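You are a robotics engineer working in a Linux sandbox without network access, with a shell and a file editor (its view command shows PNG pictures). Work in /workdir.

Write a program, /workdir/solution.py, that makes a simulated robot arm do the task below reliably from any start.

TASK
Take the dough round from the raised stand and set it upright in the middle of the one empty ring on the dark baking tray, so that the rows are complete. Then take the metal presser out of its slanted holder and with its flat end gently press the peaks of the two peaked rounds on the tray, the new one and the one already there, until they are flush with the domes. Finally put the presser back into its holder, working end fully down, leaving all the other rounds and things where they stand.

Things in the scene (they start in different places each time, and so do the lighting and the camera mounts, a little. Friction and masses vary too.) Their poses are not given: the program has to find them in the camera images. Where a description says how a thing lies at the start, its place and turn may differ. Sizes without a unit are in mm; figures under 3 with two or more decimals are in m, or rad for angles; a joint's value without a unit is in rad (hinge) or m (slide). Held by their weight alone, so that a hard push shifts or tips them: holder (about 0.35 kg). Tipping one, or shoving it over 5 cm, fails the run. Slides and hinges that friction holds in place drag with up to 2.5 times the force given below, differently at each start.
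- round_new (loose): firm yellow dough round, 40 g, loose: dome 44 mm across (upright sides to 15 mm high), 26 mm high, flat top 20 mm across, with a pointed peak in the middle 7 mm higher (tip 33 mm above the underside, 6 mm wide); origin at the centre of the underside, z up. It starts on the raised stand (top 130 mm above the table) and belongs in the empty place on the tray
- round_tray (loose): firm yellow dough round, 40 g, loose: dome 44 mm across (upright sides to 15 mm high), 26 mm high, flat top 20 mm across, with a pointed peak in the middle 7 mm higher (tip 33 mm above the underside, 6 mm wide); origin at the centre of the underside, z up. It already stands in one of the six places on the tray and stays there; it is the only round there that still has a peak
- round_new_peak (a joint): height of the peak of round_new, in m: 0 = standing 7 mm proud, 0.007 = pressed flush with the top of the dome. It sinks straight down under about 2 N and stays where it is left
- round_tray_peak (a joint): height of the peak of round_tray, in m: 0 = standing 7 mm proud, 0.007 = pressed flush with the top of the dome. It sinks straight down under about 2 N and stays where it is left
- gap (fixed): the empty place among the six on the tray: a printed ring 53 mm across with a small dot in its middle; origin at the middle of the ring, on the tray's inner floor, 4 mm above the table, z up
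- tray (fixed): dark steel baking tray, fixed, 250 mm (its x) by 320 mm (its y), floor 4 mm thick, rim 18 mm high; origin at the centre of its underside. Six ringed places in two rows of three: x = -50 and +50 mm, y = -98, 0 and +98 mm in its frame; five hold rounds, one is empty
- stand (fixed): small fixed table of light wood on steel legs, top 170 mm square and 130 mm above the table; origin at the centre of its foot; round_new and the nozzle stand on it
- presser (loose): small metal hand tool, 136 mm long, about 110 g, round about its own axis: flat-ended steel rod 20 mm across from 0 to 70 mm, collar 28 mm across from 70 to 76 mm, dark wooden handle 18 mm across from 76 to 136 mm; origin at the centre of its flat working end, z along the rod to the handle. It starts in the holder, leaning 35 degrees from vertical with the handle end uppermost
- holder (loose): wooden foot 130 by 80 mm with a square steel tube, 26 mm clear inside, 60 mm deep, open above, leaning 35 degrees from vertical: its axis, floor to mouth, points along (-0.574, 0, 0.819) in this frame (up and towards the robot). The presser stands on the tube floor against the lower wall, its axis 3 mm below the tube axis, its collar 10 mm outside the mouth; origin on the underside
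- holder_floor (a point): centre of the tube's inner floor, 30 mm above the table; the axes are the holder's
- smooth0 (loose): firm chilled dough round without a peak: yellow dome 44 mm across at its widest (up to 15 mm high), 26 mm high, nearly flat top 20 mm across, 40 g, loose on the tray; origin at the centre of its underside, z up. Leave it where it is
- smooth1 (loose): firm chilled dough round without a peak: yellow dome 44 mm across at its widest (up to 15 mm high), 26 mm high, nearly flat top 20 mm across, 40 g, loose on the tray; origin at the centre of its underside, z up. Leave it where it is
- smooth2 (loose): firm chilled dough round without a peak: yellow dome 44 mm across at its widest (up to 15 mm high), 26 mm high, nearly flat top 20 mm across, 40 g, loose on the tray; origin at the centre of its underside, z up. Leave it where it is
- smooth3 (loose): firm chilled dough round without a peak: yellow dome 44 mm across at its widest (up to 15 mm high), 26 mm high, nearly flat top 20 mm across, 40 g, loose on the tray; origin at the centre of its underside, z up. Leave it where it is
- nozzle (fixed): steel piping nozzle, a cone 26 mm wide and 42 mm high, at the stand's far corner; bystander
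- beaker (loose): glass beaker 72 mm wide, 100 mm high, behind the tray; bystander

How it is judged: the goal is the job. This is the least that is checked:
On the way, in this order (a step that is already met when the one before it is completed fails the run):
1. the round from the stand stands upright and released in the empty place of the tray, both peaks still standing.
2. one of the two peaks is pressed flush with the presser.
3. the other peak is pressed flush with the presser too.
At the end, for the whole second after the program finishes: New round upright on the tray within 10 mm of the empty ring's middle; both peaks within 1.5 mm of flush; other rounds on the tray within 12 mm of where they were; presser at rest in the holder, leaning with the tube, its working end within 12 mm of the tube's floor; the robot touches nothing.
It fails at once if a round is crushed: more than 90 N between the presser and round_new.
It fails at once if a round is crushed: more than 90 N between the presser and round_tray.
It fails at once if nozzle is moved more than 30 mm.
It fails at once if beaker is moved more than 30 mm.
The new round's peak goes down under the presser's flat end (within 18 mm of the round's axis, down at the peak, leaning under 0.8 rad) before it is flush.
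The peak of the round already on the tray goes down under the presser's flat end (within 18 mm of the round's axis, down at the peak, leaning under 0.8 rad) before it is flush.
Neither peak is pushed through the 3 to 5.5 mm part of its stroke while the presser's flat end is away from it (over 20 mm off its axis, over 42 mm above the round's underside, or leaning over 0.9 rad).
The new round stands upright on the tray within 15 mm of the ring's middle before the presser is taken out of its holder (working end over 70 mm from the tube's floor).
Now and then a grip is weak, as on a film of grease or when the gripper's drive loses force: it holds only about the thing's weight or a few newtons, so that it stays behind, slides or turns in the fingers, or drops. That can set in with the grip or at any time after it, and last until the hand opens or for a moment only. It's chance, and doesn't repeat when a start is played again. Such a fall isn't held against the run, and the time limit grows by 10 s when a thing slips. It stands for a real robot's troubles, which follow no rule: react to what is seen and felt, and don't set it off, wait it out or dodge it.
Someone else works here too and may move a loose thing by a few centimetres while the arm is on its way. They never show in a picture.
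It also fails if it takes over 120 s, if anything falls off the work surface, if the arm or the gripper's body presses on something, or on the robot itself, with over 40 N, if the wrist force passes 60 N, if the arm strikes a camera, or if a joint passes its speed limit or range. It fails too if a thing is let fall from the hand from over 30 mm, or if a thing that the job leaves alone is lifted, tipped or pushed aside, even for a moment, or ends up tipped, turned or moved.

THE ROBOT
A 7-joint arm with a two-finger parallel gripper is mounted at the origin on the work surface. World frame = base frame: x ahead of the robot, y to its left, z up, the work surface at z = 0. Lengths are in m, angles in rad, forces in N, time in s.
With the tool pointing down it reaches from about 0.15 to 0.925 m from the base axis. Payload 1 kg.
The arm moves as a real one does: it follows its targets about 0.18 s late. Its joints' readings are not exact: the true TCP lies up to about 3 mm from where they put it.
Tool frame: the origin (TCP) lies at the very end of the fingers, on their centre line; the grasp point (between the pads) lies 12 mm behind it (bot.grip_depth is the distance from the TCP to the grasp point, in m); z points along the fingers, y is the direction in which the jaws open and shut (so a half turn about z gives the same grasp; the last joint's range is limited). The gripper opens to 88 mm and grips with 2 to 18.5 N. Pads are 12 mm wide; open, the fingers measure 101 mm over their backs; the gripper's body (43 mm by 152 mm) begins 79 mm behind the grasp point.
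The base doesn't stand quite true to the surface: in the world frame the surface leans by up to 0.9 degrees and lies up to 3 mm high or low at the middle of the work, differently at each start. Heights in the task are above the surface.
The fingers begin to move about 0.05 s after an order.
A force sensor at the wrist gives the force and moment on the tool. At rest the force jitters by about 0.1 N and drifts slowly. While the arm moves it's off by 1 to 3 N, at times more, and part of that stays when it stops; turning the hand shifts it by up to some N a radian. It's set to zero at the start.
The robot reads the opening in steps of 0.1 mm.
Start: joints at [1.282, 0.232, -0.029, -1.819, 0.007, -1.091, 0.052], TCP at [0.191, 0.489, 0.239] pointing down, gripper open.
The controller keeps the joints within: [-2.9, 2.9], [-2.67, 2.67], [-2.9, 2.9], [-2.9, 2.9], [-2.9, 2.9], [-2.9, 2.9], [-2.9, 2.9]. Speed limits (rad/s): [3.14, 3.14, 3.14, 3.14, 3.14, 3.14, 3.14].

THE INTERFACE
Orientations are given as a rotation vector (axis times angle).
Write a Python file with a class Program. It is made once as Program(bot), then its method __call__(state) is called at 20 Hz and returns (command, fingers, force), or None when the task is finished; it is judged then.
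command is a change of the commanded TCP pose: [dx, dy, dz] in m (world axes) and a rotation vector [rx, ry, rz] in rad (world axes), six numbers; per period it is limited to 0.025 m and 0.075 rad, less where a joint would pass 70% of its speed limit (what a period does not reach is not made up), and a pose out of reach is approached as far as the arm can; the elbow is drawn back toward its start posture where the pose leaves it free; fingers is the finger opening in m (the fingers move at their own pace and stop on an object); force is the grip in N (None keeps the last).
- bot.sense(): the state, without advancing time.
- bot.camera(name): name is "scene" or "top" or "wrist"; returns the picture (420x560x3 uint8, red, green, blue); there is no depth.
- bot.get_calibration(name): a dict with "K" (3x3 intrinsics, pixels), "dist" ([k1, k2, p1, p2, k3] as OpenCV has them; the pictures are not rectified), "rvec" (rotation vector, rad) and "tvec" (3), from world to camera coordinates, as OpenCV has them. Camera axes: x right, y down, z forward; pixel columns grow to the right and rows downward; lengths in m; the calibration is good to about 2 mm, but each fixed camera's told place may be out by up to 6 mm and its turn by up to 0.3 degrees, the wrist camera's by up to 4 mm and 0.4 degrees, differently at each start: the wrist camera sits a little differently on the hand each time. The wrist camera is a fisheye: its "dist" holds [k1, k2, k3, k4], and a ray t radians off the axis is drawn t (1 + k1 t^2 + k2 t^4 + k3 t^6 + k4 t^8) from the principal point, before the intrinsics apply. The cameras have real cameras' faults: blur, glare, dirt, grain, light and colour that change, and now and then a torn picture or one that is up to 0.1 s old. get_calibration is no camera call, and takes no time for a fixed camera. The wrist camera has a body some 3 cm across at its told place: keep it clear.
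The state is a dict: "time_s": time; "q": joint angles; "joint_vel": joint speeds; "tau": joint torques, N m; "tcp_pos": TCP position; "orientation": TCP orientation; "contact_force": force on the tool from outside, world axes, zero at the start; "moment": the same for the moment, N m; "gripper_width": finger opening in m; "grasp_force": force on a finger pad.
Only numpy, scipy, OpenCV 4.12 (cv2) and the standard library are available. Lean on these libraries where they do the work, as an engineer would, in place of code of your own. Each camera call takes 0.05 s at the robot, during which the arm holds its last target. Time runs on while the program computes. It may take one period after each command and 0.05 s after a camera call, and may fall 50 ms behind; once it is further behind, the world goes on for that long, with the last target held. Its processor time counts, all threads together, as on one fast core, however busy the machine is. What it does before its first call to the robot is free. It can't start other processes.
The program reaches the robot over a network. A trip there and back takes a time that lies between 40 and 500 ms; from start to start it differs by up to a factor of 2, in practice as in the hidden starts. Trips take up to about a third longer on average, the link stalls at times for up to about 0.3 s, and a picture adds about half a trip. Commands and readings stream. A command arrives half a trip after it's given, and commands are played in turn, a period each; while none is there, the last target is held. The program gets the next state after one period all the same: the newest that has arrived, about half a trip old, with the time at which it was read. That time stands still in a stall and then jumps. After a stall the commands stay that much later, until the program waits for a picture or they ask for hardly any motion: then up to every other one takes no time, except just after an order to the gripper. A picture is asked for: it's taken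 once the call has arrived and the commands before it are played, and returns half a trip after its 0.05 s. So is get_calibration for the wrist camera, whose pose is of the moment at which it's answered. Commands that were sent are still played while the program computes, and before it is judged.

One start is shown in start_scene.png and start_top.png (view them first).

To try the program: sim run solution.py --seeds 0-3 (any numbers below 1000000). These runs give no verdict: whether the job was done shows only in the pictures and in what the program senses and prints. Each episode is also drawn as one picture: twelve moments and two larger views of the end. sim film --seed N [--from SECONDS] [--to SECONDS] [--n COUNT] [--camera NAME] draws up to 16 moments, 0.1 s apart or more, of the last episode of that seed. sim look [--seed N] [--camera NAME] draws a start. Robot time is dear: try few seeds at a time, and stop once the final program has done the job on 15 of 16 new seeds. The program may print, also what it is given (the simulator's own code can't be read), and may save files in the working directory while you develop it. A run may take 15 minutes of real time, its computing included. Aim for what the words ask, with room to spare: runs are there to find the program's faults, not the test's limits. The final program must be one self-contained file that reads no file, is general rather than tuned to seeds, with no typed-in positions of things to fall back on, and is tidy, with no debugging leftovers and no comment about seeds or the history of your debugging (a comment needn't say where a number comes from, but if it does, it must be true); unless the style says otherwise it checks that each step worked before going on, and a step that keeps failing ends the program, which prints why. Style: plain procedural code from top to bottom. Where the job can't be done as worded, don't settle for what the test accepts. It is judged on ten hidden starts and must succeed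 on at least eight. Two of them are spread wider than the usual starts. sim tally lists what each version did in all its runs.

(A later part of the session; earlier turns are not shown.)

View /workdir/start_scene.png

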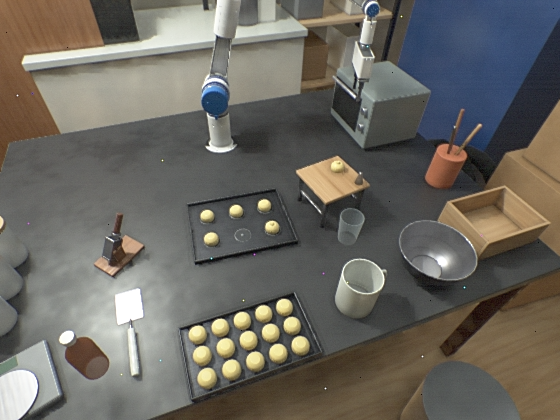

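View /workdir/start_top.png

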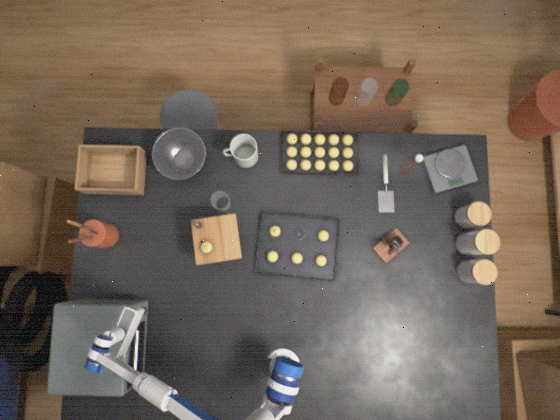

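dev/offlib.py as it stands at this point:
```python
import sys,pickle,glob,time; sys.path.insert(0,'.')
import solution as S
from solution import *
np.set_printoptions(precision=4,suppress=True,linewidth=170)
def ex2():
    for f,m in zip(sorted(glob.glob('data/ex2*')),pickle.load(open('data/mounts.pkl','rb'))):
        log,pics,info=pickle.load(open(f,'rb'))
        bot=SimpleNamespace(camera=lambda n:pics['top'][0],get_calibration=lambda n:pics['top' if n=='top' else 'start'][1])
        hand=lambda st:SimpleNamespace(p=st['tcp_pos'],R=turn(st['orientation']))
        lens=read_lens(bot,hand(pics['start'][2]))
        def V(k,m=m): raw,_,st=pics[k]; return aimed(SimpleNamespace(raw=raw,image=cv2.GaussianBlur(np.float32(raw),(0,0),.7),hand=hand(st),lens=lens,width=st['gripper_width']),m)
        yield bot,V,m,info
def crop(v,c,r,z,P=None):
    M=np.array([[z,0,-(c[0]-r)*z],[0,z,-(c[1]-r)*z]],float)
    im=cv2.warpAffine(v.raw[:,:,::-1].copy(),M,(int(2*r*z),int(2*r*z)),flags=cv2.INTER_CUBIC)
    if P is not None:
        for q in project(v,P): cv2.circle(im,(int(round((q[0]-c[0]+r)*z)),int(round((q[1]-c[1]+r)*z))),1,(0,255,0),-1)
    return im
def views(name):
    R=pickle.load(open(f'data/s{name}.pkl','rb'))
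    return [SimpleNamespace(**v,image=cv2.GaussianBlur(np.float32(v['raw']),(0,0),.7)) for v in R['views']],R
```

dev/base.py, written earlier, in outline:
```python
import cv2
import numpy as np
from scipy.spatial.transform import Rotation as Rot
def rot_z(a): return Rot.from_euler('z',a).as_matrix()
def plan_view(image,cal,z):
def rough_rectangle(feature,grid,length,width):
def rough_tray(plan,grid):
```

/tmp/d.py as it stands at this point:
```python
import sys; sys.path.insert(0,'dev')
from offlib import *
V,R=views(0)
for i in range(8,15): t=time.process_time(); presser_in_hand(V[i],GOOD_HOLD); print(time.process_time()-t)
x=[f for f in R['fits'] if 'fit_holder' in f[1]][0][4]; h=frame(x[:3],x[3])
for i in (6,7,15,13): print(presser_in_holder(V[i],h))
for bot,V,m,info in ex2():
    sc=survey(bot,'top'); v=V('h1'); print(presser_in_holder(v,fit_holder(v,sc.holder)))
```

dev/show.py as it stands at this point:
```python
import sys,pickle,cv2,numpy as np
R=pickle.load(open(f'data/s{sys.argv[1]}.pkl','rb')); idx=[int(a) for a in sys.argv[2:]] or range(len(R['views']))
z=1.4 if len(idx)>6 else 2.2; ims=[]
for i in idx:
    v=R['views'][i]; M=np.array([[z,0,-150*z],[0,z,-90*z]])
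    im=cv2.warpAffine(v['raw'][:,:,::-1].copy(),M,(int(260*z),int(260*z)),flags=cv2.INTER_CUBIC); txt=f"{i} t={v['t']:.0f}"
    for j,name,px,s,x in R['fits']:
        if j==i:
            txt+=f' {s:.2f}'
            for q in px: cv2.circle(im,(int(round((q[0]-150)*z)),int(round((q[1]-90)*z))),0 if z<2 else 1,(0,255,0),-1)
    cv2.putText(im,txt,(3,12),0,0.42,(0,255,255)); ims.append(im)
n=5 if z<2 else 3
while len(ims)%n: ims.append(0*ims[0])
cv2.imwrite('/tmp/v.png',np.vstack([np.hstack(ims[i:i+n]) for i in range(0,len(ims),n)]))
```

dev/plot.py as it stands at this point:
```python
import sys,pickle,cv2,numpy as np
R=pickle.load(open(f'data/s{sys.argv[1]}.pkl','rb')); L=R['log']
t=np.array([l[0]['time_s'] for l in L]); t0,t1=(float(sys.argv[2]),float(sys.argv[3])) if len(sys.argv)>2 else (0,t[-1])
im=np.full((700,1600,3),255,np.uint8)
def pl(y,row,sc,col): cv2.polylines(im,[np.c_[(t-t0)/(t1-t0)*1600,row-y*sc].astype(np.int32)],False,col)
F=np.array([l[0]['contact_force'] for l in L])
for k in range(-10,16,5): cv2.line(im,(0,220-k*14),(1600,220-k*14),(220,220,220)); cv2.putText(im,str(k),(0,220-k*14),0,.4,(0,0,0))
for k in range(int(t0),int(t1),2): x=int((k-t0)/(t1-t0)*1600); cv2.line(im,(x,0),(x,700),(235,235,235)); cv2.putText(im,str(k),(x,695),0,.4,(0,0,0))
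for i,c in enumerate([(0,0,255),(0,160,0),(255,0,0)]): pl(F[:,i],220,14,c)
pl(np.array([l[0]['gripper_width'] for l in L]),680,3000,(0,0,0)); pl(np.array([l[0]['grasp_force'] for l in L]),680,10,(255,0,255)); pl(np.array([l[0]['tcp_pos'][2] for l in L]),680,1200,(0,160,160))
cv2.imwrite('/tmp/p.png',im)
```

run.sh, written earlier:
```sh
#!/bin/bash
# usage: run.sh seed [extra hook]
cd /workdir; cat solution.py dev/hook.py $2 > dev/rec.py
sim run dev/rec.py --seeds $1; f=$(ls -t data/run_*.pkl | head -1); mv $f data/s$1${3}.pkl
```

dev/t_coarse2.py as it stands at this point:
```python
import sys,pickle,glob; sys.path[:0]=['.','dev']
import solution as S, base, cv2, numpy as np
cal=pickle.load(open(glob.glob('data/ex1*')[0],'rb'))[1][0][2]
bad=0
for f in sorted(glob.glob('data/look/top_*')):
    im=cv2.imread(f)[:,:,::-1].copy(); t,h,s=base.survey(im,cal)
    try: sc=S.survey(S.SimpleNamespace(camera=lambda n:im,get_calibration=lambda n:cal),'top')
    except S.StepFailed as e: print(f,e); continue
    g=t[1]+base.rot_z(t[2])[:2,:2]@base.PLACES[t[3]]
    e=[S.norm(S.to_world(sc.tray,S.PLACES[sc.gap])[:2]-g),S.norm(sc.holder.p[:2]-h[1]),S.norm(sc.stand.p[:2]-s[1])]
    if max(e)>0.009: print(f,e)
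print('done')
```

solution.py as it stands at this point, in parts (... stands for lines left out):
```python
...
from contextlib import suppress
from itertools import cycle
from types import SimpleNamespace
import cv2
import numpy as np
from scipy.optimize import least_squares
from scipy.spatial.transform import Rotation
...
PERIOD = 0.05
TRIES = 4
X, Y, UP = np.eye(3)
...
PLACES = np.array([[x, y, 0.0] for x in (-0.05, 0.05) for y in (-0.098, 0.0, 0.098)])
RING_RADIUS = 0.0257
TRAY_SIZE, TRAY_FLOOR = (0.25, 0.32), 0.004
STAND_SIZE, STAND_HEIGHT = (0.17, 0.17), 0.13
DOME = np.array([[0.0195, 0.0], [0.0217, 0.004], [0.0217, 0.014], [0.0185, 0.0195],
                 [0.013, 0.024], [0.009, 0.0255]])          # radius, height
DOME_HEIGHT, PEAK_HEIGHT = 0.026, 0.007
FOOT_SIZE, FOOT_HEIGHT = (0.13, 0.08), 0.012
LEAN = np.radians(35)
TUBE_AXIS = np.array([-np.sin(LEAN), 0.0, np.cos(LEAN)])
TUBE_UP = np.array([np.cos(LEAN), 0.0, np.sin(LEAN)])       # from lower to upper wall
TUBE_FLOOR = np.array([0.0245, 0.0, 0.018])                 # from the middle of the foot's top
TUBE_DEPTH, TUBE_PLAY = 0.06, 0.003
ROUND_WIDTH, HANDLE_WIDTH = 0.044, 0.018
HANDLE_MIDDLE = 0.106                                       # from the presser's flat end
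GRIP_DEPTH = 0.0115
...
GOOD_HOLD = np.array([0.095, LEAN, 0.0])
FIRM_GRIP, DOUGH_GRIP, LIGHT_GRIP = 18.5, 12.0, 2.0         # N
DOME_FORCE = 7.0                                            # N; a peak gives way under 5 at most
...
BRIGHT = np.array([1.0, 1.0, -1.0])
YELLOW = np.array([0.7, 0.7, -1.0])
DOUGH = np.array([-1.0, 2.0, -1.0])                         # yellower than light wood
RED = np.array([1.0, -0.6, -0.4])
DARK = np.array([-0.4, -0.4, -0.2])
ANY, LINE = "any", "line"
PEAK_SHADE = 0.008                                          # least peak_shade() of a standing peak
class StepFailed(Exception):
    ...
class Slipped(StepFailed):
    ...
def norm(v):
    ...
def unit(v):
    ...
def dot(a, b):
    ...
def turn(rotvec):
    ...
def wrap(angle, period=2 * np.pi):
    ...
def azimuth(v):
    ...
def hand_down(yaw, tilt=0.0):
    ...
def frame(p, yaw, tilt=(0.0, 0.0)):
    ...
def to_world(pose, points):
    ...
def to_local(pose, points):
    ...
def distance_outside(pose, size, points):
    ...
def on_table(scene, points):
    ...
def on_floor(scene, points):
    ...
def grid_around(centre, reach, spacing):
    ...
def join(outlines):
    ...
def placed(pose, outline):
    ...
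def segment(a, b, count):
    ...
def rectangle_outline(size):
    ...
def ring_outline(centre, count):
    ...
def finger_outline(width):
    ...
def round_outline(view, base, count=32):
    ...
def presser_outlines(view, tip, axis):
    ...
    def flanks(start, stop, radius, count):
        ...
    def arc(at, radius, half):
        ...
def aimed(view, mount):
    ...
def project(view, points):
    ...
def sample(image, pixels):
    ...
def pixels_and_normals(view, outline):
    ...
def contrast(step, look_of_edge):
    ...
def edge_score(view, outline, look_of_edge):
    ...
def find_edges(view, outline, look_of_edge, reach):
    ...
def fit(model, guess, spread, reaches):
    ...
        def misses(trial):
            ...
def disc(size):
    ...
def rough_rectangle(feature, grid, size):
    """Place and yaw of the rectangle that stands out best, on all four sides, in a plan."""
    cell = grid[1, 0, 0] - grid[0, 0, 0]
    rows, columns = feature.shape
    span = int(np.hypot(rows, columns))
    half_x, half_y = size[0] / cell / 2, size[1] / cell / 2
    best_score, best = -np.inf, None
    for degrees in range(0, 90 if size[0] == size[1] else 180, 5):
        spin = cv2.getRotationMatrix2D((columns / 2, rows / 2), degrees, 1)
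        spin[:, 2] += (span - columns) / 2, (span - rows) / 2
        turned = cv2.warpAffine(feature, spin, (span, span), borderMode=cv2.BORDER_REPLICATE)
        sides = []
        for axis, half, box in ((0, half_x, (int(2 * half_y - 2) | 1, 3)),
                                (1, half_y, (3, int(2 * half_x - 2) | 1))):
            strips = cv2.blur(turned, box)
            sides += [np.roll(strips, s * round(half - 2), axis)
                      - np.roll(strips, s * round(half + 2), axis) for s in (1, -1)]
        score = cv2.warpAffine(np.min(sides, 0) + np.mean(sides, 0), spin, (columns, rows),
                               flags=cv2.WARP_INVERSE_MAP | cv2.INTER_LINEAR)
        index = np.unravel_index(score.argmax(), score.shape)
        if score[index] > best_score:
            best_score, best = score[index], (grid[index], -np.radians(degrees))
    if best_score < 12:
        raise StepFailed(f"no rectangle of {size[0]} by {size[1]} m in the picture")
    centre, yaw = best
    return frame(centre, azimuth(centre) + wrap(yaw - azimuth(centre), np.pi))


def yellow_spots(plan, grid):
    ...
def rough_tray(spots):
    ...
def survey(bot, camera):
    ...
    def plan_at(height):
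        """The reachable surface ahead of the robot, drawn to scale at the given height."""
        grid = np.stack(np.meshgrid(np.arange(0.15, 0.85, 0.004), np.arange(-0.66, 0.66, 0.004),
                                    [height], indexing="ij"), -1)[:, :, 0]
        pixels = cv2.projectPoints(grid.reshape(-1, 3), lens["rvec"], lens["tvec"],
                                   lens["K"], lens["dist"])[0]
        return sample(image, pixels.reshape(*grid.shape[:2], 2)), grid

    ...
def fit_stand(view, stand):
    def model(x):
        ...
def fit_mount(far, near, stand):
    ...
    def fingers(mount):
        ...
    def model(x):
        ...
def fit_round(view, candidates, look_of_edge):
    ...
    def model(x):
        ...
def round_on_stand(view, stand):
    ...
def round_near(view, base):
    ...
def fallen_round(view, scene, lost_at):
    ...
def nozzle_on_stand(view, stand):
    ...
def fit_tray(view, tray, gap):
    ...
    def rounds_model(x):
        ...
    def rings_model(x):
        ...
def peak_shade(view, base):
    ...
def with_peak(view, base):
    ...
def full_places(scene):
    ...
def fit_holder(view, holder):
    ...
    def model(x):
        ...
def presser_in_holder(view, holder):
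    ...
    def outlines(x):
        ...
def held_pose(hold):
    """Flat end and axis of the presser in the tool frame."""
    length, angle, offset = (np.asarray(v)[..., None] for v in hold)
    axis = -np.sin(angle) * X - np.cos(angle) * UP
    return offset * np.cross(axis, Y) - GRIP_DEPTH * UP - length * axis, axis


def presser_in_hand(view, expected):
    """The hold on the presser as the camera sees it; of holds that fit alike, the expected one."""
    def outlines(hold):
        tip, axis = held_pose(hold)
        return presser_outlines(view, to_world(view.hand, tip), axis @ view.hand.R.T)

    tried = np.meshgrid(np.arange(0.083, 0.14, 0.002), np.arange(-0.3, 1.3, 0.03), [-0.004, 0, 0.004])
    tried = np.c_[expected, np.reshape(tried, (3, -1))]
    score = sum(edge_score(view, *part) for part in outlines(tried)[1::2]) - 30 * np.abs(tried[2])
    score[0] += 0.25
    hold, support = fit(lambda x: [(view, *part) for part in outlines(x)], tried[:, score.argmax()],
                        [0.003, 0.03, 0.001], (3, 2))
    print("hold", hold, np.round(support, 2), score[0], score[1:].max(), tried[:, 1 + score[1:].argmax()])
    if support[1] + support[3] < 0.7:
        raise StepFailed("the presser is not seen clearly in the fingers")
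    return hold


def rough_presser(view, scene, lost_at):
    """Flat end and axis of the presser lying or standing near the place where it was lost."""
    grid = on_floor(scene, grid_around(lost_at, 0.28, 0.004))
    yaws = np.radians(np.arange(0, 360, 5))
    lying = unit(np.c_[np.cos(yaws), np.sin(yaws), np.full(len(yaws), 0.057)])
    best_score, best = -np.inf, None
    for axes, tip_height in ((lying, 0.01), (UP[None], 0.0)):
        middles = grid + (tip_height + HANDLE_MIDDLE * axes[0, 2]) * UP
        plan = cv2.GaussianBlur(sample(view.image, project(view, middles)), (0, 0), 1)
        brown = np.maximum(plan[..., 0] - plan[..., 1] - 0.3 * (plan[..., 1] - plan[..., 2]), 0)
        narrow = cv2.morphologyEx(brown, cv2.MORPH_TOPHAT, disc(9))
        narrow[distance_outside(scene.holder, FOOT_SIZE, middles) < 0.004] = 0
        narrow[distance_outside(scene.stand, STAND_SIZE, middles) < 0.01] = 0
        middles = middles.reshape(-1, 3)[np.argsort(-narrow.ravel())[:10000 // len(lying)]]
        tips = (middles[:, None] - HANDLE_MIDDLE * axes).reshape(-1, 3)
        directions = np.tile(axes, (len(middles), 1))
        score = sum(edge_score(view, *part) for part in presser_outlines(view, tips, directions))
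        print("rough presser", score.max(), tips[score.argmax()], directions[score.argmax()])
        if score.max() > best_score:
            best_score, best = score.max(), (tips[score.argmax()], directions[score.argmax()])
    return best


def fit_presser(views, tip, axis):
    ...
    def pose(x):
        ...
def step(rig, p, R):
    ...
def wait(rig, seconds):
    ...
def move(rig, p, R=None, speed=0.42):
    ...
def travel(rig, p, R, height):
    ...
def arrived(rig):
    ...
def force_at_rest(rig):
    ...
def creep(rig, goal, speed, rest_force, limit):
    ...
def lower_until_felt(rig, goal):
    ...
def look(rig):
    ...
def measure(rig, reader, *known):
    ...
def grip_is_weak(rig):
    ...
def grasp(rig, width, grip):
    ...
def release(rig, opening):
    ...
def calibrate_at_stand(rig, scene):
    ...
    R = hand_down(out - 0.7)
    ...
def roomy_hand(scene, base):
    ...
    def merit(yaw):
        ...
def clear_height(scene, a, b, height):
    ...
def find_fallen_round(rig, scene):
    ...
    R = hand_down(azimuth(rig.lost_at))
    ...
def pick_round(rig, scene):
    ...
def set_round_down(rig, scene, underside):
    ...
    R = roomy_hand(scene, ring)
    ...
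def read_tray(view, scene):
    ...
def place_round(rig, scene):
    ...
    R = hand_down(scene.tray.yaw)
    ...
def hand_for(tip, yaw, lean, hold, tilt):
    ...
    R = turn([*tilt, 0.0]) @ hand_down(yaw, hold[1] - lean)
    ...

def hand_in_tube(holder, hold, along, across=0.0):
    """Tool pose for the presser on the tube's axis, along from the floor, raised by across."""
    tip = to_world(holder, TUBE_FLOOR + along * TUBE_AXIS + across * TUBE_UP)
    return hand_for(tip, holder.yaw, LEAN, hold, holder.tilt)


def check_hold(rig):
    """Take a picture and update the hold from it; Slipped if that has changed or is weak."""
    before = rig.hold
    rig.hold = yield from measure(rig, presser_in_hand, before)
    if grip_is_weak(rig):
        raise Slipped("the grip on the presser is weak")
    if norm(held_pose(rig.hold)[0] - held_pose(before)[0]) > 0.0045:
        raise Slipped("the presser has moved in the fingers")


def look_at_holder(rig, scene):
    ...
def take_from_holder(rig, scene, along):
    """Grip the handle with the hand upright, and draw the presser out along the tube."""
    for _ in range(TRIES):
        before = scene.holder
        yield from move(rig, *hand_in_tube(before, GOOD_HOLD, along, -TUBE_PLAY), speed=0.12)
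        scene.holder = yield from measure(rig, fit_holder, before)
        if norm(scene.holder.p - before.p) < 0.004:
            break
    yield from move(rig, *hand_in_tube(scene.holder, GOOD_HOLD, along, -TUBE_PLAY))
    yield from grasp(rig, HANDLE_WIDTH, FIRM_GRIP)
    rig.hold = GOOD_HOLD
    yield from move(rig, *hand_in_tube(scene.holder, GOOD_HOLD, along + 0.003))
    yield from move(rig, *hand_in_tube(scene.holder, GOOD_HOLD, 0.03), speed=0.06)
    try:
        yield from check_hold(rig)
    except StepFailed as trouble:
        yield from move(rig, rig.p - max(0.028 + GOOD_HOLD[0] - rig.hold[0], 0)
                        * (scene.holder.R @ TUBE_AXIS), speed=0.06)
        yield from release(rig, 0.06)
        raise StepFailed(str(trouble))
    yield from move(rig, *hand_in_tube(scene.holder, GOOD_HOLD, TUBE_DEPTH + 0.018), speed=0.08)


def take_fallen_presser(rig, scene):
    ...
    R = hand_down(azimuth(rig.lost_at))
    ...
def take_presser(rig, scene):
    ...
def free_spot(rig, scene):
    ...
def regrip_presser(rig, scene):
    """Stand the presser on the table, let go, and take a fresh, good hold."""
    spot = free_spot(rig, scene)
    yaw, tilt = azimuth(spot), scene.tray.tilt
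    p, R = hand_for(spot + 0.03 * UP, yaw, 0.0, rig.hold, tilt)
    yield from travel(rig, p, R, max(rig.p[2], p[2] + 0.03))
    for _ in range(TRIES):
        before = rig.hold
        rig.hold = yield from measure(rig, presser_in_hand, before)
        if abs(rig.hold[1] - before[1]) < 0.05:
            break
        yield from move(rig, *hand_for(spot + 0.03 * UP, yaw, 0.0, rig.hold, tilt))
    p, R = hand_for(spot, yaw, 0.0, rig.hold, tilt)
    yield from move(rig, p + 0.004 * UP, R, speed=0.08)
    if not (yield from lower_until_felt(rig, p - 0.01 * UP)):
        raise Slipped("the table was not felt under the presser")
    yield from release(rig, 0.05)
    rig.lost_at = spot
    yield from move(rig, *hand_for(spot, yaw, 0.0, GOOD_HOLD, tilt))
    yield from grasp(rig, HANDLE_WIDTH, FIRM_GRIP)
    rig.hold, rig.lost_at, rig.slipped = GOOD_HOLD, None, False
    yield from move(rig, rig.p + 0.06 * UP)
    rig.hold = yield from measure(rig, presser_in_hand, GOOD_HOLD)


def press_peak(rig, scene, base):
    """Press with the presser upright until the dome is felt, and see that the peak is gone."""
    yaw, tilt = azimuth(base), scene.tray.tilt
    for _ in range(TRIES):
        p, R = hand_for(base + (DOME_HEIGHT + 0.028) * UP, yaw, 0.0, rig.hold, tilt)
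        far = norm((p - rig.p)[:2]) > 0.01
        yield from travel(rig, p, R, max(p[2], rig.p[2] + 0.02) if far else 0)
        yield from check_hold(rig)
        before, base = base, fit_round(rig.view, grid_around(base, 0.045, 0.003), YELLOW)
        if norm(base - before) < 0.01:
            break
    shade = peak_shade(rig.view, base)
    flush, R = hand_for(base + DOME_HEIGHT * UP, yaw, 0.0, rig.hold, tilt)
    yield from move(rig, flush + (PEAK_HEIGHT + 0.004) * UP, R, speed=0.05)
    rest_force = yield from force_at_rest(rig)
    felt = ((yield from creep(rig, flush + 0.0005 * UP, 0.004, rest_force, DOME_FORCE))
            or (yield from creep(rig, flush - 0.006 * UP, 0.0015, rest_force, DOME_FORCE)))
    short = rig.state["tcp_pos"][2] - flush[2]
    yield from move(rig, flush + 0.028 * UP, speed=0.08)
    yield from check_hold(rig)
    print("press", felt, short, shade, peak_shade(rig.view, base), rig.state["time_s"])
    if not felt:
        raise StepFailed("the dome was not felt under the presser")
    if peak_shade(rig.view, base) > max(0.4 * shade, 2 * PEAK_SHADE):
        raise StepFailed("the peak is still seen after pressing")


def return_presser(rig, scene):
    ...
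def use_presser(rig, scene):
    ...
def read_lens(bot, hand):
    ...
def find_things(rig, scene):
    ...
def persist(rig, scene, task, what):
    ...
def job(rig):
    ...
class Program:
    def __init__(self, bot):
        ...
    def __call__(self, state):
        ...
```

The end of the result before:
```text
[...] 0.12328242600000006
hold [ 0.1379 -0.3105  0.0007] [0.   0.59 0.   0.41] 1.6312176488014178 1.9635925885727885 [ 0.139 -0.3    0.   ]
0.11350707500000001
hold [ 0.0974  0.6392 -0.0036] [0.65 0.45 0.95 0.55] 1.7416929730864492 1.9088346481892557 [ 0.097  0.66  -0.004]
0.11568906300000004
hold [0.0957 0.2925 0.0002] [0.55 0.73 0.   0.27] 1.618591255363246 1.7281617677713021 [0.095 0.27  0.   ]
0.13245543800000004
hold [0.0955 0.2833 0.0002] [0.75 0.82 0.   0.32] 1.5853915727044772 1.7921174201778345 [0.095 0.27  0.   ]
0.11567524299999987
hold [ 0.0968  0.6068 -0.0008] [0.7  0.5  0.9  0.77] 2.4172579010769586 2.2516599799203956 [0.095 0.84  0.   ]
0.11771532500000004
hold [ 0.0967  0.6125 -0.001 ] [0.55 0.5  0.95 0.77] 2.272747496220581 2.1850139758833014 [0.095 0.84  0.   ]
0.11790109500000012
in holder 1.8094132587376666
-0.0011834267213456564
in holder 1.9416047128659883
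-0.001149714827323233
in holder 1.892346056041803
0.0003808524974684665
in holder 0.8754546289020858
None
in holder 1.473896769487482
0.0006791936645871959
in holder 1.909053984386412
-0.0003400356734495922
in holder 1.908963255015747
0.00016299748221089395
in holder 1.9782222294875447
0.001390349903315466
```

```bash
cd /workdir; cat > /tmp/d.py <<'E'
import sys; sys.path.insert(0,'dev')
from offlib import *
import base
cal=pickle.load(open(glob.glob('data/ex1*')[0],'rb'))[1][0][2]
def scoremap(feature,w):
    rows,columns=feature.shape; span=int(np.hypot(rows,columns)); half=.17/.004/2; best=np.full(feature.shape,-1e9,np.float32)
    for degrees in range(0,90,5):
        spin=cv2.getRotationMatrix2D((columns/2,rows/2),degrees,1); spin[:,2]+=(span-columns)/2,(span-rows)/2
        t=cv2.warpAffine(feature,spin,(span,span),borderMode=cv2.BORDER_REPLICATE); sides=[]
        for axis,box in((0,(41,3)),(1,(3,41))):
            st=cv2.blur(t,box); sides+=[np.roll(st,s*round(half-2),axis)-np.roll(st,s*round(half+2),axis) for s in(1,-1)]
        best=np.maximum(best,cv2.warpAffine(np.min(sides,0)+w*np.mean(sides,0),spin,(columns,rows),flags=cv2.WARP_INVERSE_MAP|1))
    return best
res={}
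for f in sorted(glob.glob('data/look/top_*')):
    im=cv2.imread(f)[:,:,::-1].copy(); plan,grid=base.plan_view(im,cal,.13); t,h,s=base.survey(im,cal)
    far=norm(grid[...,:2]-s[1])>.06; farh=norm(grid[...,:2]-h[1])>.05
    ok=(grid[...,0]<.8)&(np.abs(grid[...,1])<.6)
    for nm,c in(('B',[1,1,-1.]),('W',[1.3,1,-2]),('W2',[1,.5,-1.5])):
      for op in(0,1):
        ft=np.float32(plan@c)
        if op: ft=cv2.morphologyEx(ft,cv2.MORPH_OPEN,disc(13))
        for w in(.25,1):
            m=scoremap(ft,w); res.setdefault((nm,op,w),[]).append((m[~far].max()/m[far&ok].max(),m[~far].max()))
for k,v in res.items(): v=np.array(v); print(k,np.sort(v[:,0])[:5],v[:,1].min())
V,R=views(0)
for i in range(9,15):
    v=V[i]; tried=np.reshape(np.meshgrid(np.arange(0.083,0.14,0.002),np.arange(-0.3,1.3,0.03),[-0.004,0,0.004]),(3,-1))
    tip,axis=held_pose(tried); O=presser_outlines(v,to_world(v.hand,tip),axis@v.hand.R.T)
    sc=np.array([edge_score(v,*p) for p in O]); s=sc.sum(0); good=np.abs(tried[1]-.61)<.05
    print(i,tried[:,s.argmax()],sc[:,good][:,s[good].argmax()],tried[:,~good][:,s[~good].argmax()],sc[:,~good][:,s[~good].argmax()])
E
python3 /tmp/d.py
```

```text
('B', 0, 0.25) [1.3629 1.559  1.8602 2.4792 2.482 ] 56.87473
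('B', 0, 1) [1.5799 1.6013 1.9433 2.3518 2.4094] 111.19794
('B', 1, 0.25) [1.891  1.9883 2.1467 2.6151 3.3827] 36.931015
('B', 1, 1) [1.9339 2.0673 2.4555 2.8214 2.9306] 91.01441
('W', 0, 0.25) [0.5592 1.2578 1.7286 1.8764 2.2456] 16.586136
('W', 0, 1) [0.6276 1.3064 1.7186 1.8211 2.0857] 32.7951
('W', 1, 0.25) [0.2879 1.8507 2.1038 2.356  2.3834] 4.836934
('W', 1, 1) [0.3505 1.9079 1.9312 1.9657 2.1234] 11.153151
('W2', 0, 0.25) [0.7132 1.1402 1.388  1.5159 1.7675] 11.514721
('W2', 0, 1) [0.7985 1.1369 1.3772 1.5016 1.6564] 22.111671
('W2', 1, 0.25) [0.1781 1.3567 1.5689 1.8284 2.1437] 1.7558978
('W2', 1, 1) [0.2365 1.2547 1.2757 1.6776 1.6821] 4.163551
9 [ 0.097  0.66  -0.004] [0.6786 0.9734 1.1088 1.0417] [ 0.097  0.69  -0.004] [0.6681 0.9666 1.1295 0.8389]
10 [ 0.097  0.66  -0.004] [0.6735 0.9449 1.1583 1.0839] [ 0.097  0.69  -0.004] [0.6623 0.9404 1.1419 0.7923]
11 [ 0.097  0.66  -0.004] [0.5776 0.8584 1.0384 0.9756] [ 0.097  0.69  -0.004] [0.566  0.8515 1.0076 0.8236]
12 [ 0.097  0.66  -0.004] [0.6154 0.8521 1.0221 0.9568] [0.091 0.69  0.   ] [0.6364 0.3849 0.9692 1.1738]
13 [ 0.097  0.66  -0.004] [0.8896 1.1805 1.1751 1.1304] [ 0.095  0.69  -0.004] [0.8961 1.0081 1.1499 1.0721]
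14 [ 0.097  0.63  -0.004] [0.7465 1.1404 1.2746 0.9973] [0.095 0.78  0.   ] [0.7684 1.0238 0.9915 1.1055]
```

```bash
cd /workdir; cat > dev/ed.py <<'E'
s=open('/workdir/solution.py').read()
def rep(a,b):
    global s
    assert s.count(a)==1,(s.count(a),a); s=s.replace(a,b); open('/workdir/solution.py','w').write(s)
def between(a,b,new):
    global s
    assert s.count(a)==1,(s.count(a),a)
    i=s.index(a); j=s.index(b,i) if b else len(s); s=s[:i]+new+s[j:]; open('/workdir/solution.py','w').write(s)
E
python3 - <<'E'
import sys; sys.path.insert(0,'dev')
from ed import *
rep('''        index = np.unravel_index(score.argmax(), score.shape)
''','''        index = np.unravel_index(np.where(whole_in_plan, score, 0).argmax(), score.shape)
''')
rep('''    best_score, best = -np.inf, None
    for degrees''','''    whole_in_plan = norm(np.clip(grid, grid[0, 0] + size[0] * 0.6 * (X + Y),
                                 grid[-1, -1] - size[0] * 0.6 * (X + Y))[..., :2] - grid[..., :2]) == 0
    best_score, best = -np.inf, None
    for degrees''')
between("    whole_in_plan =","    best_score, best = -np.inf, None\n    for degrees",'''    border = round(1.2 * half_x)
    whole_in_plan = np.pad(np.ones((rows - 2 * border, columns - 2 * border), bool), border)
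''')
rep("np.arange(0.15, 0.85, 0.004), np.arange(-0.66, 0.66, 0.004)","np.arange(0.12, 0.88, 0.004), np.arange(-0.68, 0.68, 0.004)")
between("def presser_in_hand","def rough_presser",'''def presser_in_hand(view, expected, in_tube=False):
    """The hold on the presser as the camera sees it; of holds that fit alike, the expected one.

    In the tube, the presser cannot have turned and its flat end is hidden.
    """
    def outlines(hold):
        tip, axis = held_pose(hold)
        parts = presser_outlines(view, to_world(view.hand, tip), axis @ view.hand.R.T)
        return parts[:2] if in_tube else parts

    angles = [expected[1]] if in_tube else np.arange(-0.8, 1.4, 0.02)
    tried = np.reshape(np.meshgrid(np.arange(0.083, 0.14, 0.0015), angles, [0.0]), (3, -1))
    tried = np.c_[[*expected[:2], 0.0], tried]
    score = sum(edge_score(view, *part) for part in outlines(tried))
    score[0] += 0.3
    hold, support = fit(lambda x: [(view, *part) for part in outlines(x)], tried[:, score.argmax()],
                        [0.003, 0.001 if in_tube else 0.03, 0.0005], (3, 2))
    print("hold", hold, np.round(support, 2), score[0], score[1:].max(), tried[:, 1 + score[1:].argmax()])
    if np.mean(support) < 0.35:
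        raise StepFailed("the presser is not seen clearly in the fingers")
    return hold


''')
rep("def check_hold(rig):","def check_hold(rig, in_tube=False):")
rep('''presser_in_hand, before)
    if grip_is''','''presser_in_hand, before, in_tube)
    if grip_is''')
rep('''    try:
        yield from check_hold(rig)''','''    try:
        yield from check_hold(rig, in_tube=True)''')
E
python3 dev/t_coarse2.py; for s in 1 2 3; do dev/run.sh $s; done
```

```text
done
seed 1: ran (77.27 s, 1.02 s of it while the program computed)
  peaks (forces smoothed over 0.04 s; joint_speed as a share of its limit): {'wrist_N': 9.03, 'joint_speed': 0.35}
  printed:
    12.3 s, placing the round: the fingers closed to 44 mm with 1.6 N
    touch True [ 0.      0.     -0.0032] [0.    0.    0.002]
    shades 0.12593395 [0.1233 0.0002 0.     0.0027 0.0005]
    off 0.0029257214835352184
    in holder 1.1062578563803185
    hold [ 0.0945  0.6109 -0.0002] [0.85 0.55] 1.4554629180996554 1.2180386920283697 [0.0935 0.6109 0.    ]
    hold [ 0.0952  0.6144 -0.0002] [0.4  0.27 0.85 0.59] 2.804983908791681 2.572384113414547 [0.095 0.62  0.   ]
    hold [ 0.0952  0.6151 -0.0002] [0.45 0.27 0.85 0.5 ] 2.879401316256627 2.5944909693860776 [0.095 0.62  0.   ]
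    press True -0.0016600655427703032 0.087280795 0.007193142 52.5583
    hold [ 0.0947  0.6202 -0.0002] [0.5  0.32 1.   0.68] 3.0457347804031274 2.7811759529658815 [0.095 0.62  0.   ]
    hold [ 0.0947  0.6203 -0.0002] [0.55 0.27 0.95 0.64] 3.022775183679963 2.7172743608526964 [0.095 0.6   0.   ]
    press True -0.00030709525141024707 0.08624249 0.0057592923 62.7167
    hold [ 0.0944  0.6181 -0.0003] [0.7  0.5  1.   0.86] 3.8054925218010025 3.616232712077556 [0.0935 0.64   0.    ]
    hold [ 0.0944  0.6195 -0.0003] [0.85 0.5  1.   0.82] 3.9383252103406434 3.6834228491025374 [0.0935 0.62   0.    ]
    in holder 1.344079096815877
    end 0.0030822415497391864
    Done at 75.7 s.
seed 1 drawn, picture: /workdir/pics/film_7_1.png
1 run
seed 2: ran (72.13 s, 1.12 s of it while the program computed)
  peaks (forces smoothed over 0.04 s; joint_speed as a share of its limit): {'wrist_N': 11.67, 'joint_speed': 0.36}
  printed:
    touch True [ 0.      0.     -0.0029] [0. 0. 0.]
    shades 0.09828767 [0.     0.0751 0.0001 0.0001 0.    ]
    off 0.003358341417088694
    in holder 1.7132301794676295
    hold [ 0.0942  0.6109 -0.0002] [0.8 0.5] 1.6890347894728202 1.6578478617929746 [0.0935 0.6109 0.    ]
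    hold [0.0943 0.6239 0.0001] [0.25 0.45 0.95 0.64] 2.5378080339081106 2.411855550008399 [0.0935 0.66   0.    ]
    hold [0.0941 0.6503 0.0001] [0.4  0.5  0.95 0.41] 2.5788293645095246 2.5697722708250024 [0.0935 0.7    0.    ]
    press True 0.0007253712511738064 0.063740134 0.0034281195 46.525
    hold [ 0.0944  0.6254 -0.0001] [0.4  0.27 0.9  0.55] 3.06173831232281 2.916170945392233 [0.0935 0.64   0.    ]
    hold [ 0.0946  0.6464 -0.0001] [0.35 0.45 1.   0.59] 3.075499313379714 2.8708647902956845 [0.0935 0.7    0.    ]
    press True -0.00011154945002123107 0.07143432 0.0035973308 55.8583
    hold [ 0.0941  0.6224 -0.0003] [0.8  0.5  0.85 0.64] 3.757603373963817 3.7905549813701187 [0.0935 0.64   0.    ]
    hold [ 0.0941  0.6224 -0.0002] [0.8  0.5  0.95 0.64] 4.1275032139766745 3.867491570443134 [0.0935 0.62   0.    ]
    in holder 1.667762267098346
    end 0.0010137396843324766
    Done at 70.6 s.
seed 2 drawn, picture: /workdir/pics/film_8_2.png
1 run
seed 3: ran (82.04 s, 1.48 s of it while the program computed)
  peaks (forces smoothed over 0.04 s; joint_speed as a share of its limit): {'wrist_N': 11.38, 'joint_speed': 0.36}
  printed:
    touch True [ 0.      0.     -0.0032] [0. 0. 0.]
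    shades 0.14165372 [0.0002 0.082  0.0001 0.0001 0.    ]
    off 0.0010676013857877685
    in holder 1.9851469402928479
    hold [ 0.0928  0.6109 -0.0003] [0.75 0.45] 1.8747061630452138 1.8749660386382727 [0.0935 0.6109 0.    ]
    hold [ 0.0944  0.6313 -0.0003] [0.65 0.5  0.85 0.68] 3.3147541072489846 3.4554645258097754 [0.0935 0.66   0.    ]
    hold [ 0.0941  0.6665 -0.0003] [0.6  0.5  0.85 0.64] 3.3280500307415957 3.377844782566788 [0.0935 0.7    0.    ]
    press True -0.0006545069056617947 0.068786785 0.0018363701 43.4583
    hold [ 0.0931  0.7318 -0.0002] [0.6  0.27 0.5  0.27] 3.215476597233849 3.311287567414807 [0.0935 0.74   0.    ]
    45.8 s, using the presser: the presser has moved in the fingers
    hold [ 0.0939  0.6306 -0.0002] [0.55 0.32 0.95 0.82] 3.7773833762095173 4.127011948495292 [0.0935 0.64   0.    ]
    hold [ 0.0943  0.6281 -0.0003] [0.65 0.5  0.85 0.82] 4.173652156792127 3.8972001555657543 [0.0935 0.64   0.    ]
    hold [ 0.0979  0.6144 -0.0004] [0.6  0.45 0.9  0.86] 3.6698986289466635 3.9517131749301 [0.0965 0.62   0.    ]
    hold [ 0.0982  0.6255 -0.0002] [0.6  0.5  0.85 0.36] 3.6020721800938063 3.352347284586938 [0.0965 0.66   0.    ]
    hold [ 0.0982  0.6284 -0.0002] [0.6  0.45 0.85 0.36] 3.5009881077133524 3.371320429936409 [0.0965 0.66   0.    ]
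    press True -0.0005558140938584089 0.08789552 0.0066560227 67.875
    hold [ 0.0977  0.6118 -0.0003] [0.75 0.41 0.95 0.82] 3.852803719919812 3.9066502823466145 [0.0965 0.62   0.    ]
    hold [ 0.0978  0.6133 -0.0003] [0.7  0.45 0.95 0.77] 4.208986369655344 3.9753038877656874 [0.0965 0.62   0.    ]
    in holder 2.0158914932188754
    end 0.004442542067696292
    Done at 80.5 s.
seed 3 drawn, picture: /workdir/pics/film_9_3.png
1 run
```

```bash
cd /workdir; python3 dev/show.py 3; cp /tmp/v.png /tmp/v1.png; python3 dev/show.py 3 9 10 11 12 15 16; cp /tmp/v.png /tmp/v2.png; python3 dev/show.py 1 5 6 7 8 11 16; python3 dev/plot.py 2 10 30
```

View /tmp/v2.png

View /tmp/v.png

View /tmp/p.png

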